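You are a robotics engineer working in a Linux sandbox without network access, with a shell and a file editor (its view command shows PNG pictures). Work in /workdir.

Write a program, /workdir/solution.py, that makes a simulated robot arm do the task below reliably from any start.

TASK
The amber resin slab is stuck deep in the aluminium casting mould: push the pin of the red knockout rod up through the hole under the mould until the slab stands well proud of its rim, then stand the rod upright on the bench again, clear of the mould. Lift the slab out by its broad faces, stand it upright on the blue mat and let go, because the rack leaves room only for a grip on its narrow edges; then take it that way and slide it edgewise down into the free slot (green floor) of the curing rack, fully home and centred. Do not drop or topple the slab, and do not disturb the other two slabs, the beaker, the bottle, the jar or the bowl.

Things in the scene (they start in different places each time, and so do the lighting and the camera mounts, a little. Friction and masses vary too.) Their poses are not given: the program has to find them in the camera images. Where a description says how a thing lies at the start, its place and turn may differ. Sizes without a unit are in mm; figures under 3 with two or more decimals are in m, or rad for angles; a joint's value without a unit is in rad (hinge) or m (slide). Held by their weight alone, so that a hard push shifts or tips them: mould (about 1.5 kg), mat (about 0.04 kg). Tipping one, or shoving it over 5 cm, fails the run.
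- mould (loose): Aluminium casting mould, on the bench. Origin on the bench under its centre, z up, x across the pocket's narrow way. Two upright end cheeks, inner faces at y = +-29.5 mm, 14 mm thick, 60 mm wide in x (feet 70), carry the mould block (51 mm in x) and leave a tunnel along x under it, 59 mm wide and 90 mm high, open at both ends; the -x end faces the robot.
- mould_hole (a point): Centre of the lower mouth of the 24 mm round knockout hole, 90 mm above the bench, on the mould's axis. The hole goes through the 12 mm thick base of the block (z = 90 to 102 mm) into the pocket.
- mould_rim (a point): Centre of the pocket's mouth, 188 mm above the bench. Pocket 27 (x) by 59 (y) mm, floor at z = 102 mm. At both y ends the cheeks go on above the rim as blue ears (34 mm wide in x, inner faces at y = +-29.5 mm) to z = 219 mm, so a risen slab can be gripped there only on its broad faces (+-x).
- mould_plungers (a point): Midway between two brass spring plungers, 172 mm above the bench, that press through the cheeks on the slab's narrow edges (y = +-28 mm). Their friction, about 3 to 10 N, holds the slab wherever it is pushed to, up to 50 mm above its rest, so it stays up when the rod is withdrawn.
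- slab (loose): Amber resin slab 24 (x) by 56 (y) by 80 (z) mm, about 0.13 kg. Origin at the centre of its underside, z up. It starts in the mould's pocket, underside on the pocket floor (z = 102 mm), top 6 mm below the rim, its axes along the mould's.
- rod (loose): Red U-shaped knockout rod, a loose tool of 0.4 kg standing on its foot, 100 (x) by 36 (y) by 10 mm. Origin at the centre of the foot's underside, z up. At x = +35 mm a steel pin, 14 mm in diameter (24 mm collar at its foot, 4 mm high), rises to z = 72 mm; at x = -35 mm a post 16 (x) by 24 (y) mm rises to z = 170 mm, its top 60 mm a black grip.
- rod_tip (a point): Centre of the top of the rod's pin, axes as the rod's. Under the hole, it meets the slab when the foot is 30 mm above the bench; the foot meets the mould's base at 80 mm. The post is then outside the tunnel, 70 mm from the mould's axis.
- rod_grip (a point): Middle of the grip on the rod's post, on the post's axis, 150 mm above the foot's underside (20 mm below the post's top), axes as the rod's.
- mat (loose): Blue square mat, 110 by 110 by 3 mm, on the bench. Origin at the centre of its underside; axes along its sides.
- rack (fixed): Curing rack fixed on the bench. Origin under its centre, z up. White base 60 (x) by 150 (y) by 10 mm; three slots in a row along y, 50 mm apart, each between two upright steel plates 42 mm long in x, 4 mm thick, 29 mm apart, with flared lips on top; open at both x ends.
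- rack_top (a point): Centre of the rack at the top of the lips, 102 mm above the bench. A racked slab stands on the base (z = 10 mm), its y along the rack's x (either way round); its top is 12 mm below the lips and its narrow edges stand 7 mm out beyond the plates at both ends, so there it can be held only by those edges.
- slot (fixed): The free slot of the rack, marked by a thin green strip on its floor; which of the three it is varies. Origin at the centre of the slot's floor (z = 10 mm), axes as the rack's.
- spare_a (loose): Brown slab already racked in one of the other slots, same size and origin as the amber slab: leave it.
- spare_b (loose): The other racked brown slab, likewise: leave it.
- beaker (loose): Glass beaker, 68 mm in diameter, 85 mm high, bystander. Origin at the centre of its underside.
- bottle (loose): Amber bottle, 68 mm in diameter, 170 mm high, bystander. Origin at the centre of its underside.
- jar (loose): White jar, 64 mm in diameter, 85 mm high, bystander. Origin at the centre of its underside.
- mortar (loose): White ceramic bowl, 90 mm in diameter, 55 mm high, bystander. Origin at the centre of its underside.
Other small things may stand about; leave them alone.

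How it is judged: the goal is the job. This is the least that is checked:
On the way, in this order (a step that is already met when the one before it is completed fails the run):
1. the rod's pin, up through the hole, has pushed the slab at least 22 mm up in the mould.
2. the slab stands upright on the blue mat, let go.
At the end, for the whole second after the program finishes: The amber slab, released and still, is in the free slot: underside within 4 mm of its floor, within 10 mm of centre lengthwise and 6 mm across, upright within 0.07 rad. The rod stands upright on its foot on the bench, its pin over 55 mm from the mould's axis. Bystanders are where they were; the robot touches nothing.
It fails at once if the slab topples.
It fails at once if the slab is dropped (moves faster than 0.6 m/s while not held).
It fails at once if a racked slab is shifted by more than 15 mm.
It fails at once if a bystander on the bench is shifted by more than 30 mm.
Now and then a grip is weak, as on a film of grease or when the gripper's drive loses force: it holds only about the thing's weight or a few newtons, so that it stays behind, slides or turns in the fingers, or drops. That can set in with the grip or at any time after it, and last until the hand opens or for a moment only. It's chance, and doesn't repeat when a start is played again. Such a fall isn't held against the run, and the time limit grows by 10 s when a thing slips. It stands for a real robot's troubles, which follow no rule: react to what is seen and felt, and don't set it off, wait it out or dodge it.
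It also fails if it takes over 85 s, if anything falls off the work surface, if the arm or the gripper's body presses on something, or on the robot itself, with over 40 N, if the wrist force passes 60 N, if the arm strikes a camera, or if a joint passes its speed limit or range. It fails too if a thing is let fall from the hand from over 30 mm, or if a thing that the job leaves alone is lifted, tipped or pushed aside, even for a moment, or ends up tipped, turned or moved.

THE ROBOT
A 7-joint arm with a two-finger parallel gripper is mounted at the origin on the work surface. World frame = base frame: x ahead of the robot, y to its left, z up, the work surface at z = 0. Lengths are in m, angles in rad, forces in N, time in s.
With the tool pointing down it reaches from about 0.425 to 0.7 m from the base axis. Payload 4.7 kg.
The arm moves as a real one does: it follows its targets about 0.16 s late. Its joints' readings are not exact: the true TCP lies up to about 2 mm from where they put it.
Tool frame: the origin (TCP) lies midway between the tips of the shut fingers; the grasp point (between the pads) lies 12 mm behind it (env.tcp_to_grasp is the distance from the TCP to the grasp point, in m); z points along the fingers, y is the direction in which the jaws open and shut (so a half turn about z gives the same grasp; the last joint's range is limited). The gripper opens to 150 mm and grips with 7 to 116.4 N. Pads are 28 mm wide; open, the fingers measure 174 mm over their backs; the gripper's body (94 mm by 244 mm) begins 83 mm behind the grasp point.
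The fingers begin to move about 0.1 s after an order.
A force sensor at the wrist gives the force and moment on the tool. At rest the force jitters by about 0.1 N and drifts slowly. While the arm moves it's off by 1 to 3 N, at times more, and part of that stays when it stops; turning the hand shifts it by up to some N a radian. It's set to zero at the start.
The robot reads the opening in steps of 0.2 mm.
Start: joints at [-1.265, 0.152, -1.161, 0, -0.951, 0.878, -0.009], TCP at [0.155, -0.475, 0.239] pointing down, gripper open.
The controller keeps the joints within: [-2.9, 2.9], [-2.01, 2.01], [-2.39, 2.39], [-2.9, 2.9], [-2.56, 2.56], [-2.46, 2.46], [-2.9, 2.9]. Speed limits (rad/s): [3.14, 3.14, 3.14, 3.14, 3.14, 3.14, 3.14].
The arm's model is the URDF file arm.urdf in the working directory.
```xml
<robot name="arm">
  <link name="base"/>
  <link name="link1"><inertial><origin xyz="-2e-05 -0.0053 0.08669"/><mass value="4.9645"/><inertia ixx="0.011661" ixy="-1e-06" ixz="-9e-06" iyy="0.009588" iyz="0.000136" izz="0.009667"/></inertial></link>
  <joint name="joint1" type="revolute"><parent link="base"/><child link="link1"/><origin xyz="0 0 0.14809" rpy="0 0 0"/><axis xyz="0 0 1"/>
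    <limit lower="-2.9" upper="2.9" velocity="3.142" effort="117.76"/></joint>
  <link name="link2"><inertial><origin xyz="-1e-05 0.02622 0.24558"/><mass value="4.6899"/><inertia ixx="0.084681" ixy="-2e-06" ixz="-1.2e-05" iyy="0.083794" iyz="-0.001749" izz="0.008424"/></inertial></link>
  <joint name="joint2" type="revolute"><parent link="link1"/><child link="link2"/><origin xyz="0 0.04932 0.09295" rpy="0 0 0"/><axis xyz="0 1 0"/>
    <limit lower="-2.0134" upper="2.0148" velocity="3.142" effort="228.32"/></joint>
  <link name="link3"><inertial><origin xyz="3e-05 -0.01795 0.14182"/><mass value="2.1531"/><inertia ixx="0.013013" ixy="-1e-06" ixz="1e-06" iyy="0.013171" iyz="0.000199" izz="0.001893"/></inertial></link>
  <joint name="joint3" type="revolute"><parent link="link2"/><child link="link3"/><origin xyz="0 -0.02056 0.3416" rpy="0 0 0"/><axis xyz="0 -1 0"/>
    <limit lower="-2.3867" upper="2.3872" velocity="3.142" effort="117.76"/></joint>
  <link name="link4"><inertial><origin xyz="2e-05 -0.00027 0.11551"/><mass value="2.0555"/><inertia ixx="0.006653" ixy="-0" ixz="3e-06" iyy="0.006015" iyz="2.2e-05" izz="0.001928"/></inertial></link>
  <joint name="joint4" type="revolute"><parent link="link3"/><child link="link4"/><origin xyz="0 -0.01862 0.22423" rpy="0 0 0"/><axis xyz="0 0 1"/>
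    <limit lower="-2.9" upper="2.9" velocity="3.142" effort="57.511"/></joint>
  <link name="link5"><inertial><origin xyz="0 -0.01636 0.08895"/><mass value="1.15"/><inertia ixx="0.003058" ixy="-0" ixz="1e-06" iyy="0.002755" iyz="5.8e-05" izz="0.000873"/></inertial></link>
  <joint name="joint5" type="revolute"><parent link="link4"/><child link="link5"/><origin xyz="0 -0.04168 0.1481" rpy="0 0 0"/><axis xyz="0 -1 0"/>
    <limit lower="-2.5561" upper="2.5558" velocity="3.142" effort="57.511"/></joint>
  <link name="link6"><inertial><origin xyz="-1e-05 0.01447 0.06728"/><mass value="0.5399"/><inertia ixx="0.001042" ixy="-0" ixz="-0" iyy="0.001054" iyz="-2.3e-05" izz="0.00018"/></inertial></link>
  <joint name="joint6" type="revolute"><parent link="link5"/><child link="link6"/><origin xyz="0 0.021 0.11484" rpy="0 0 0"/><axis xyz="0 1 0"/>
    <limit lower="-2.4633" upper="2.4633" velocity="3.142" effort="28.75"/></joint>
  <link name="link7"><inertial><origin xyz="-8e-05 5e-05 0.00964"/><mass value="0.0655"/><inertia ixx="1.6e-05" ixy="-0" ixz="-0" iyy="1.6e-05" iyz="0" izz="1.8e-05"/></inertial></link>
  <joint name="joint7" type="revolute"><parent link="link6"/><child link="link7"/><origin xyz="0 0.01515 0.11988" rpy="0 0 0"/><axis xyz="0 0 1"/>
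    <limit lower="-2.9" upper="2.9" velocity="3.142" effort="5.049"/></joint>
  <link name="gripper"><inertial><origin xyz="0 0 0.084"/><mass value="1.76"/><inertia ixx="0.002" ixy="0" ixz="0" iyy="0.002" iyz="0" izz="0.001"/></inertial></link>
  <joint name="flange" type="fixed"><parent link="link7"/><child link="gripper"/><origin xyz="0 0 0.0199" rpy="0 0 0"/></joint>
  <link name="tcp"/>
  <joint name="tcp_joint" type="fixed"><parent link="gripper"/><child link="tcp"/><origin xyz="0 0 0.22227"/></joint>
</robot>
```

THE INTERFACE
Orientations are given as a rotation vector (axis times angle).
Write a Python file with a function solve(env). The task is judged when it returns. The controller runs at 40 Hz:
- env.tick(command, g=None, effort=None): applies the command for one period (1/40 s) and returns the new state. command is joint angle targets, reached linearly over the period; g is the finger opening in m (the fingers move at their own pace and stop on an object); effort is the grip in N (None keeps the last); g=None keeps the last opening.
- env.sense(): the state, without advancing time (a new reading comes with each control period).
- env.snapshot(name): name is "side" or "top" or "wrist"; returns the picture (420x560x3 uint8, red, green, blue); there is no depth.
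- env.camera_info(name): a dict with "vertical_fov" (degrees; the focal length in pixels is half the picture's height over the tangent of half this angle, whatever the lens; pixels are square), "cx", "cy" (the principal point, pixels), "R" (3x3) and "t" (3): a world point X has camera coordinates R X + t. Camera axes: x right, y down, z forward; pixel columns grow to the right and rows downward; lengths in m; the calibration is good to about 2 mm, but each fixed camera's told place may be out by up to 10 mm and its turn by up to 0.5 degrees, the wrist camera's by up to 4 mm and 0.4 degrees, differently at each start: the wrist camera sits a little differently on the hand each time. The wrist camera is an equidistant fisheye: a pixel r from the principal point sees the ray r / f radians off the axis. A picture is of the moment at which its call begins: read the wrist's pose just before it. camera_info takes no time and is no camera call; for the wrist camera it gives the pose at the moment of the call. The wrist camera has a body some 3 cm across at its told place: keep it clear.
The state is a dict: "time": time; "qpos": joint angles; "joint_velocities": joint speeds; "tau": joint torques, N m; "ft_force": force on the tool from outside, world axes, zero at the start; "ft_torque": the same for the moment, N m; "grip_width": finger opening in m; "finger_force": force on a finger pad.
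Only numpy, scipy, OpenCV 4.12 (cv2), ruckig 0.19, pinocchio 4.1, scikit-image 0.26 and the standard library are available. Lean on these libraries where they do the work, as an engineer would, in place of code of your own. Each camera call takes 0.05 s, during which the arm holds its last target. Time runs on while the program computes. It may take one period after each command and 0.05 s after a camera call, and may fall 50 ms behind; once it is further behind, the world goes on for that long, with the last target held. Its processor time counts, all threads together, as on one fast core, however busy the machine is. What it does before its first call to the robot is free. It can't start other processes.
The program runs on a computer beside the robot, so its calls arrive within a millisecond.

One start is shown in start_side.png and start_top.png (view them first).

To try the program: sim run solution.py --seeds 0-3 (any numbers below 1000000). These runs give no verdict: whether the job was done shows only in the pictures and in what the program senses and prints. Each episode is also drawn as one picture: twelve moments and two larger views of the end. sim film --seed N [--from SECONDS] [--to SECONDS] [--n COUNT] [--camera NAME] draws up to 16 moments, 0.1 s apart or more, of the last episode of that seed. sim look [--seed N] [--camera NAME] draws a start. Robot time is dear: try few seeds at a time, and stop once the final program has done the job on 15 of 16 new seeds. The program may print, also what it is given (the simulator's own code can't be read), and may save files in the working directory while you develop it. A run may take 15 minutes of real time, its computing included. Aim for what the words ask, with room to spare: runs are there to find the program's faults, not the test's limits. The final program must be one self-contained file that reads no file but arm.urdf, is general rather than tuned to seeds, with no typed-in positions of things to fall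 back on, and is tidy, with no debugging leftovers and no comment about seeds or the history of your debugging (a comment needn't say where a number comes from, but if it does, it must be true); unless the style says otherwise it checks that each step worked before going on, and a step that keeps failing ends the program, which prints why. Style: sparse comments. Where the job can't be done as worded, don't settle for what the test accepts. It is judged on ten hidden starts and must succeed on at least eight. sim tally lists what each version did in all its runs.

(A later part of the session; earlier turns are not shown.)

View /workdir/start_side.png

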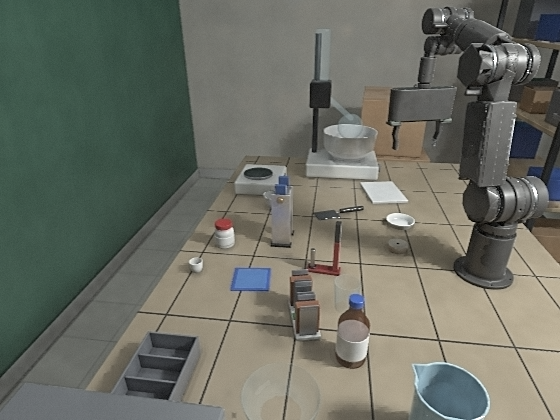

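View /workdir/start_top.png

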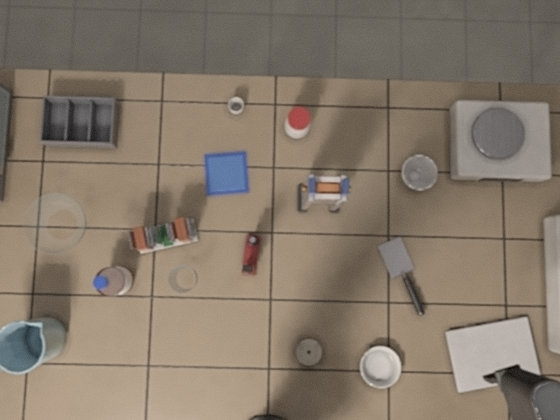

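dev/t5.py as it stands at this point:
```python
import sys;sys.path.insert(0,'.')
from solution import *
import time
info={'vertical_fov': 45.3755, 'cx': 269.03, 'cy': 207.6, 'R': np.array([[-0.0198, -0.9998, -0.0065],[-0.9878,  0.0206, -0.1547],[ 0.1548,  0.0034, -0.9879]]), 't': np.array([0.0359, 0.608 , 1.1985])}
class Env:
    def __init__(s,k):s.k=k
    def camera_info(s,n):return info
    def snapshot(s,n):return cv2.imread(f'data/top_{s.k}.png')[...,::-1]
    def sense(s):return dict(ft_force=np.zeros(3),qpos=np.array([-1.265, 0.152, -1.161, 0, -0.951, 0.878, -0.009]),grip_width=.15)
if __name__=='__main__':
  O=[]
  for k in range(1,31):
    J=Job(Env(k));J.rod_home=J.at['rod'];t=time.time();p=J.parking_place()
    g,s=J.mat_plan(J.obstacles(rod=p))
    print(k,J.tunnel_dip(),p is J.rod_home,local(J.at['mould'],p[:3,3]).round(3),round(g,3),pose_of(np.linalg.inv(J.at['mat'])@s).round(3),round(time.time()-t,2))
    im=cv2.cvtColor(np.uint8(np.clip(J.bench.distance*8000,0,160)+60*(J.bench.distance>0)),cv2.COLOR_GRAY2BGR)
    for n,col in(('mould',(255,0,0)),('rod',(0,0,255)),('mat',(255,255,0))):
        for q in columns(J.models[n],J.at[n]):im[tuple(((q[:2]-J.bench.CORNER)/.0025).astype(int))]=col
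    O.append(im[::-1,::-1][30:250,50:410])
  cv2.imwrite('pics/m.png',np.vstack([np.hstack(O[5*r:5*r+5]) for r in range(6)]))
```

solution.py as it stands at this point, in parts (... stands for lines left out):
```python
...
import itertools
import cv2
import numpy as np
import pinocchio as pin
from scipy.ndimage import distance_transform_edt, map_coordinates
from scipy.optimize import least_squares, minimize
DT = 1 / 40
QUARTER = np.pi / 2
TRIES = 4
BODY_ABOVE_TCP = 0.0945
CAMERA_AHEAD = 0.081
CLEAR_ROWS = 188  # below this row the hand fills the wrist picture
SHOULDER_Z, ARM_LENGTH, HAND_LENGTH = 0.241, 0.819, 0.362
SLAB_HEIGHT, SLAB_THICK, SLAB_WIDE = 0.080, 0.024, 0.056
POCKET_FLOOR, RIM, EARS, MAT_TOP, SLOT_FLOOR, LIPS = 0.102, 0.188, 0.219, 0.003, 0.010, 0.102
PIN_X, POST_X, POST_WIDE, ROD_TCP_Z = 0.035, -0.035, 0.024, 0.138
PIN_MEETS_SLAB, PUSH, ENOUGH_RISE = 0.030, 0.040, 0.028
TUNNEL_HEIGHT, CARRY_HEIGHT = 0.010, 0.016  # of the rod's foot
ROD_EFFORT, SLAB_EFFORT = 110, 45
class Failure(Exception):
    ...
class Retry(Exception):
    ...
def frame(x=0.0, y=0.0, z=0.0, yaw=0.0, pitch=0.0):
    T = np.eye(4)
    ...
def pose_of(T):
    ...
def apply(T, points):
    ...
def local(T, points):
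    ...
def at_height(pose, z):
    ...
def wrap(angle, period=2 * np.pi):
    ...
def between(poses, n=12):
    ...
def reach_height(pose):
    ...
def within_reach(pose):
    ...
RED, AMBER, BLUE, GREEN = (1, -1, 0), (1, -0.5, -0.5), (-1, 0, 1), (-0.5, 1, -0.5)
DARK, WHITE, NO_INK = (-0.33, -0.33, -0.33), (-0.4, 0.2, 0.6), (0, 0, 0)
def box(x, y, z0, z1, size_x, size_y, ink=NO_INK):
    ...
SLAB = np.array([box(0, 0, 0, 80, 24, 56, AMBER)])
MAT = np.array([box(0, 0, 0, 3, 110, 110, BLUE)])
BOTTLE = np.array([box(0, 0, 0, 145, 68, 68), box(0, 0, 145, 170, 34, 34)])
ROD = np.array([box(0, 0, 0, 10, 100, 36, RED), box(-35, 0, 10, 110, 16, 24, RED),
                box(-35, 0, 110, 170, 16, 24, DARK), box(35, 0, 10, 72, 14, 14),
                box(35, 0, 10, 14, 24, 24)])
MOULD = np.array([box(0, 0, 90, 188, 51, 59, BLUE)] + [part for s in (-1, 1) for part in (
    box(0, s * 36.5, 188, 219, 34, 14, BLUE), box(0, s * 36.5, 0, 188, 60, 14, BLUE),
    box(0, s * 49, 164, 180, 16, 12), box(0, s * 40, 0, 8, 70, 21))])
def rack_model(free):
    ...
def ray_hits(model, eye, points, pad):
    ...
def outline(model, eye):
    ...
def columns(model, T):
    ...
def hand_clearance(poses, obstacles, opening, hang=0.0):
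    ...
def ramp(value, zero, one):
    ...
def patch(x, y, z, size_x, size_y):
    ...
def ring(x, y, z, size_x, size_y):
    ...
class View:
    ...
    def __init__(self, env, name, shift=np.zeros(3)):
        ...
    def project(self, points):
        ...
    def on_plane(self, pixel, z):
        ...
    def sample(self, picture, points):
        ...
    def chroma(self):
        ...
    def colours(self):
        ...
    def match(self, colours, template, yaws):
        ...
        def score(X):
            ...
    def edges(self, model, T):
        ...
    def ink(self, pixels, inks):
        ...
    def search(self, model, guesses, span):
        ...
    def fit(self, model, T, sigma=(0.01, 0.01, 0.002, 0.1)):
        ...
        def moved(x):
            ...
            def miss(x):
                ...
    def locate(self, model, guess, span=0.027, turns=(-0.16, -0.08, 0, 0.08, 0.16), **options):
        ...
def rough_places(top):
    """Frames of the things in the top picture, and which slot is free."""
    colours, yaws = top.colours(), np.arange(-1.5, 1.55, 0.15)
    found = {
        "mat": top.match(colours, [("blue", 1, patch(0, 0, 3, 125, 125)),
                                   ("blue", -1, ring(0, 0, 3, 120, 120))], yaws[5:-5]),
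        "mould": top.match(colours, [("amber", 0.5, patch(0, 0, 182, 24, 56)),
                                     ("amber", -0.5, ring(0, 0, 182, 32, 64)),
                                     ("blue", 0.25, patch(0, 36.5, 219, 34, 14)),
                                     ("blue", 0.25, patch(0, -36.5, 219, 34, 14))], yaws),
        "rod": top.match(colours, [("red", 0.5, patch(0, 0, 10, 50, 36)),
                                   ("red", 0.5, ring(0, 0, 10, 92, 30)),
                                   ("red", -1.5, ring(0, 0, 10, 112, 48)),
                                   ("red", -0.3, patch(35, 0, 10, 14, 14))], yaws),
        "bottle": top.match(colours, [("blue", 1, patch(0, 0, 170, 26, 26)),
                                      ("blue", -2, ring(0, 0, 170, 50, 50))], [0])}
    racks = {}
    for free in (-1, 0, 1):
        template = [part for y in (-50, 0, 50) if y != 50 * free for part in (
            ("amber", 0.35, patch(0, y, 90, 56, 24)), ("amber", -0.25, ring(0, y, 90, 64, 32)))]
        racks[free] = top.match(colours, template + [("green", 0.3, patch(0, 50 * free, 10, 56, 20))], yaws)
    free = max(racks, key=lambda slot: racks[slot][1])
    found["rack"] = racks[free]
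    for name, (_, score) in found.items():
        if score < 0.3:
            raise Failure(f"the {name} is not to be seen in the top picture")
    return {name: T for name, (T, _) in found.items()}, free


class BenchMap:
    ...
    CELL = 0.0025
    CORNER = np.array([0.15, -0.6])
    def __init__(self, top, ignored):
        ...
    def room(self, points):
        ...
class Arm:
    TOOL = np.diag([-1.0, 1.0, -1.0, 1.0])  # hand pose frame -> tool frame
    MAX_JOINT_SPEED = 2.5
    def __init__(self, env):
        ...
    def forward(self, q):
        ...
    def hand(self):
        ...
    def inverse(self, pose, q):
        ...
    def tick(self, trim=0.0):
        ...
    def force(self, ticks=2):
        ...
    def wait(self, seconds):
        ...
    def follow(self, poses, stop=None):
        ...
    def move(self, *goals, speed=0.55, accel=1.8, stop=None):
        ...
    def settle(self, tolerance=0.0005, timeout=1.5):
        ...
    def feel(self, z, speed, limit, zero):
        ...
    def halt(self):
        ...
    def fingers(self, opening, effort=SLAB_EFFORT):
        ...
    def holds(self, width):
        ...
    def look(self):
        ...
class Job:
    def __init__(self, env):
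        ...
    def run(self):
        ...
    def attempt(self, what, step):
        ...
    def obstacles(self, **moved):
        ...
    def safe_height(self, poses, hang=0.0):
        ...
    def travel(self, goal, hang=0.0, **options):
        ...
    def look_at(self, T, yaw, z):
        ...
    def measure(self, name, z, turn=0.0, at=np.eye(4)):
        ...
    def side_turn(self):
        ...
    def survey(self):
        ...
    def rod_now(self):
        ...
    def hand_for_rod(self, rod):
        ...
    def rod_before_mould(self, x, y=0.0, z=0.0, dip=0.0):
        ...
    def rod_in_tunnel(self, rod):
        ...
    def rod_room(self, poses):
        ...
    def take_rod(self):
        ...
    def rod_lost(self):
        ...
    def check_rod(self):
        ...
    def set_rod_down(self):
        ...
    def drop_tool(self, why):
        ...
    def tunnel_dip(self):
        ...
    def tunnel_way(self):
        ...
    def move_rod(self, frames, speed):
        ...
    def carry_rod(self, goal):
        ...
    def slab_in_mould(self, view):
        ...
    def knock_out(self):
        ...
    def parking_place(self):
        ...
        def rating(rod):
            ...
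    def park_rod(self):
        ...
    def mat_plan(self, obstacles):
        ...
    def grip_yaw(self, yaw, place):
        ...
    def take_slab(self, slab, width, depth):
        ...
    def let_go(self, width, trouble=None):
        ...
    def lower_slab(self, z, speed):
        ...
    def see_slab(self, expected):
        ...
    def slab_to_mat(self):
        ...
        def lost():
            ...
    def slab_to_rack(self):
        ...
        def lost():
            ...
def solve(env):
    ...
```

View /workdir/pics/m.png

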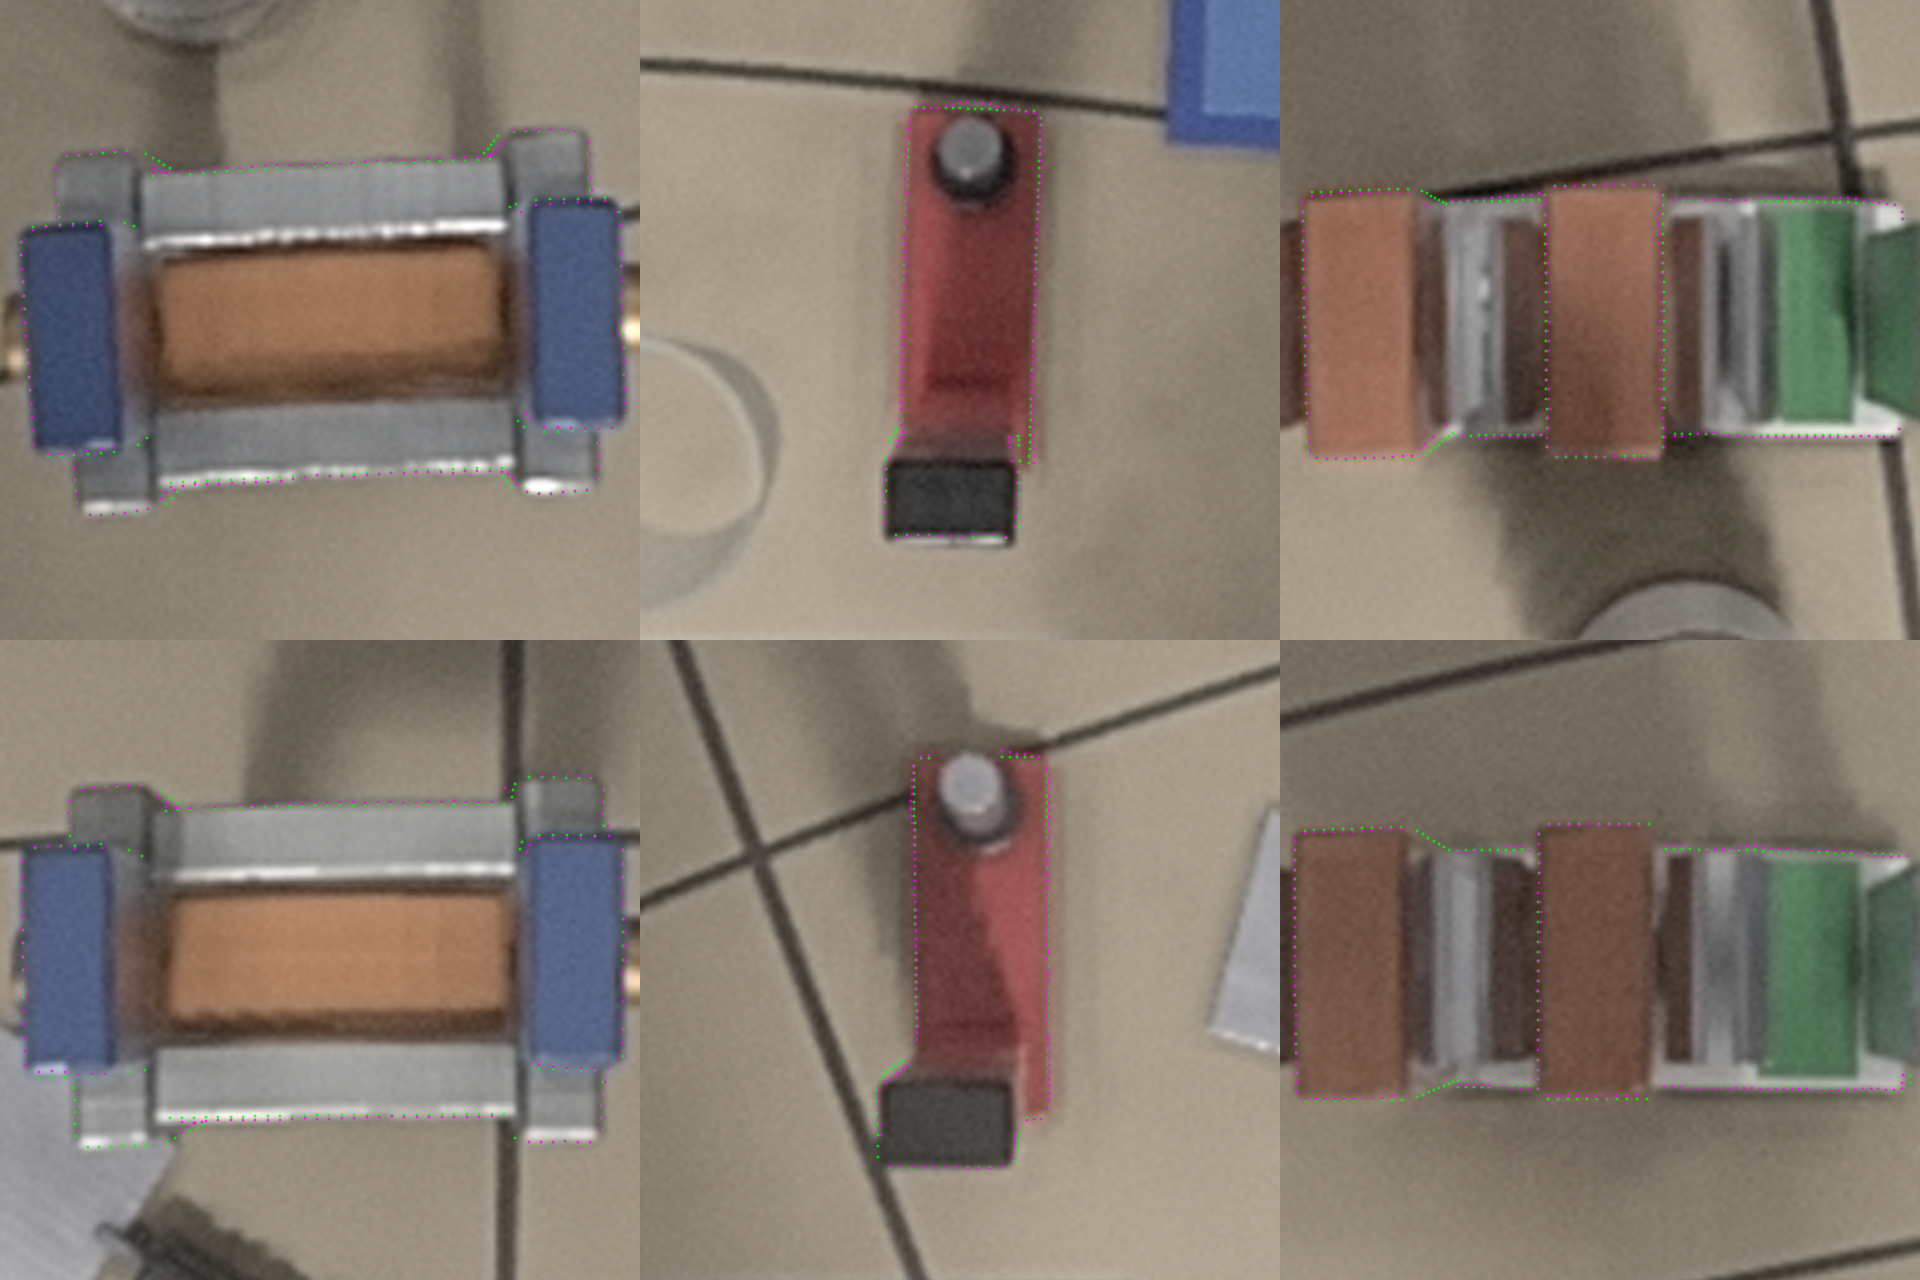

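```bash
cd /workdir; python - <<'E'
s=open('solution.py').read()
s=s.replace('''("red", -1.5, ring(0, 0, 10, 112, 48)),
''','''("red", -1, ring(0, 0, 10, 112, 48)),
                                   ("red", -0.5, ring(0, 0, 10, 12, 46)[::7]),
''') if 0 else s.replace('''                                   ("red", 0.5, ring(0, 0, 10, 92, 30)),
                                   ("red", -1.5, ring(0, 0, 10, 112, 48)),
''','''                                   ("red", 0.7, ring(0, 0, 10, 92, 30)),
                                   ("red", -1, ring(0, 0, 10, 112, 48)),
                                   ("red", -0.4, patch(5, 24, 10, 30, 4)),
                                   ("red", -0.4, patch(5, -24, 10, 30, 4)),
''')
open('solution.py','w').write(s)
E
cat > dev/t6.py <<'E'
from t5 import *
m=View.match
def mm(s,c,t,y):
    T,sc=m(s,c,t,y)
    if len(y)>1:
      c2={k:v.copy() for k,v in c.items()};uv=s.project(apply(T,t[0][2].mean(0)))
      for v in c2.values():cv2.circle(v,tuple(uv.astype(int)),26,0,-1)
      print('%.2f/%.2f'%(sc,m(s,c2,t,y)[1]),end='  ')
    return T,sc
View.match=mm
for k in range(1,31):
    print(k,end=': ');print(rough_places(View(Env(k),'top'))[1])
E
python dev/t6.py; python dev/t5.py
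```

View /workdir/pics/m.png

```text
1: 1.00/0.13  0.77/0.40  0.74/0.19  0.56/0.32  0.32/0.31  0.60/0.32  1
2: 0.99/0.25  0.76/0.42  0.87/0.19  0.69/0.32  0.32/0.31  0.59/0.32  -1
3: 1.00/0.13  0.71/0.40  0.87/0.19  0.84/0.32  0.32/0.30  0.61/0.32  -1
4: 0.99/0.13  0.62/0.44  0.91/0.18  0.39/0.31  0.68/0.31  0.31/0.31  0
5: 0.99/0.15  0.89/0.41  0.82/0.36  0.59/0.33  0.36/0.33  0.61/0.33  1
6: 0.99/0.12  0.61/0.43  0.53/0.20  0.46/0.31  0.75/0.31  0.31/0.31  0
7: 0.98/0.15  0.74/0.40  0.88/0.33  0.53/0.32  0.78/0.32  0.32/0.28  0
8: 1.00/0.13  0.64/0.44  0.92/0.20  0.54/0.31  0.81/0.31  0.43/0.53  0
9: 0.99/0.12  0.78/0.44  0.78/0.21  0.61/0.33  0.37/0.33  0.66/0.33  1
10: 0.99/0.13  0.70/0.42  0.62/0.18  0.51/0.29  0.76/0.29  0.29/0.30  0
11: 1.00/0.13  0.77/0.42  0.72/0.40  0.60/0.33  0.57/0.33  0.87/0.33  1
12: 0.99/0.15  0.83/0.44  0.90/0.39  0.76/0.33  0.33/0.31  0.62/0.33  -1
13: 0.99/0.13  0.72/0.41  0.74/0.34  0.88/0.29  0.31/0.29  0.60/0.29  -1
14: 0.97/0.25  0.81/0.43  0.77/0.15  0.60/0.31  0.35/0.31  0.64/0.31  1
15: 1.00/0.12  0.69/0.41  0.78/0.17  0.39/0.31  0.69/0.31  0.31/0.30  0
16: 0.99/0.13  0.85/0.43  0.75/0.17  0.43/0.33  0.74/0.33  0.33/0.31  0
17: 0.99/0.13  0.58/0.40  0.68/0.17  0.59/0.27  0.44/0.27  0.71/0.27  1
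18: 0.99/0.16  0.65/0.41  0.68/0.19  0.58/0.27  0.44/0.27  0.71/0.27  1
19: 0.99/0.12  0.77/0.42  0.54/0.17  0.57/0.32  0.85/0.32  0.32/0.30  0
20: 0.98/0.28  0.51/0.44  0.93/0.19  0.90/0.24  0.31/0.24  0.61/0.24  -1
21: 0.99/0.13  0.79/0.40  0.65/0.17  0.87/0.31  0.31/0.30  0.58/0.31  -1
22: 0.94/0.22  0.76/0.45  0.96/0.34  0.59/0.32  0.52/0.32  0.81/0.32  1
23: 1.00/0.15  0.80/0.43  0.86/0.19  0.57/0.32  0.81/0.32  0.32/0.29  0
24: 1.00/0.15  0.63/0.44  0.79/0.37  0.56/0.30  0.83/0.30  0.30/0.30  0
25: 0.98/0.11  0.61/0.40  0.71/0.19  0.56/0.23  0.32/0.23  0.60/0.23  1
26: 1.00/0.14  0.73/0.43  0.57/0.17  0.61/0.30  0.38/0.30  0.68/0.30  1
27: 0.99/0.15  0.77/0.46  0.96/0.42  0.48/0.33  0.78/0.33  0.33/0.32  0
28: 1.00/0.14  0.62/0.44  0.71/0.17  0.63/0.28  0.34/0.28  0.66/0.28  1
29: 0.99/0.13  0.79/0.44  0.93/0.34  0.88/0.33  0.33/0.30  0.60/0.33  -1
30: 0.99/0.14  0.77/0.44  0.86/0.17  0.59/0.29  0.48/0.29  0.77/0.29  1
1 0.0 False [-0.115  0.     0.   ] 0.565 [ 0.     0.     0.003  0.041 -0.   ] 0.21
2 0.0 False [-0.115 -0.     0.   ] 0.035 [-0.     0.     0.003 -0.299  0.   ] 0.18
3 0.0 False [-0.115 -0.     0.   ] 0.05 [ 0.    -0.     0.003 -0.243  0.   ] 0.22
4 0.0 False [-0.115 -0.     0.   ] 0.48 [-0.     0.     0.003  0.144 -0.   ] 0.13
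5 0.0 False [-0.115  0.     0.   ] 0.035 [-0.018  0.018  0.003 -0.752  0.   ] 0.25
6 0.0 False [-0.115  0.     0.   ] 0.028 [ 0.018  0.018  0.003  0.389 -0.   ] 0.2
7 0.0 False [-0.115  0.     0.   ] 0.05 [ 0.     0.     0.003  0.003 -0.   ] 0.16
8 0.0 False [-0.115  0.     0.   ] 0.042 [ 0.018  0.018  0.003  0.351 -0.   ] 0.18
9 0.0 False [-0.115  0.     0.   ] 0.017 [-0.018  0.018  0.003 -0.455  0.   ] 0.17
10 0.0 False [-0.115 -0.     0.   ] 0.03 [ 0.018  0.018  0.003  0.317 -0.   ] 0.15
11 0.0 False [-0.115 -0.     0.   ] 0.031 [-0.     0.018  0.003 -0.425  0.   ] 0.15
12 0.0 False [-0.115 -0.     0.   ] 0.03 [-0.     0.     0.003  0.067 -0.   ] 0.18
13 0.0 False [-0.115 -0.     0.   ] 0.01 [ 0.018  0.018  0.003  0.582 -0.   ] 0.21
14 0.0 False [-0.115  0.06   0.   ] 0.59 [ 0.     0.     0.003  0.021 -0.   ] 0.08
15 0.0 False [-0.115 -0.     0.   ] 0.051 [ 0.     0.     0.003 -0.209  0.   ] 0.12
16 0.0 False [-0.115 -0.     0.   ] 0.034 [-0.018  0.018  0.003 -0.556  0.   ] 0.18
17 0.25 False [-0.115  0.06   0.   ] 0.05 [-0.     0.     0.003  0.315 -0.   ] 0.1
18 0.0 False [-0.115 -0.     0.   ] 0.051 [ 0.     0.     0.003  0.332 -0.   ] 0.18
19 0.0 False [-0.115 -0.     0.   ] 0.036 [ 0.     0.     0.003  0.225 -0.   ] 0.23
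20 0.25 False [-0.115 -0.06   0.   ] 0.049 [ 0.     0.     0.003 -0.159  0.   ] 0.12
21 0.0 False [-0.115  0.     0.   ] 0.039 [-0.     0.     0.003 -0.113  0.   ] 0.17
22 0.0 False [-0.115  0.     0.   ] 0.035 [ 0.     0.     0.003  0.354 -0.   ] 0.22
23 0.0 False [-0.115 -0.     0.   ] 0.032 [ 0.     0.     0.003 -0.156  0.   ] 0.35
24 0.0 False [-0.115 -0.     0.   ] 0.028 [ 0.018  0.     0.003 -0.267  0.   ] 0.29
25 0.25 False [-0.155  0.06   0.   ] 0.05 [-0.     0.     0.003 -0.032  0.   ] 0.09
26 0.0 False [-0.115  0.06   0.   ] 0.57 [ 0.     0.     0.003  0.189 -0.   ] 0.07
27 0.0 False [-0.115 -0.     0.   ] 0.03 [ 0.     0.018  0.003  0.657 -0.   ] 0.2
28 0.0 False [-0.115 -0.     0.   ] 0.508 [ 0.     0.     0.003  0.119 -0.   ] 0.13
29 0.0 False [-0.115 -0.     0.   ] 0.034 [ 0.     0.018  0.003 -0.6    0.   ] 0.2
30 0.0 False [-0.115 -0.     0.   ] 0.041 [ 0.     0.     0.003 -0.182  0.   ] 0.14
```

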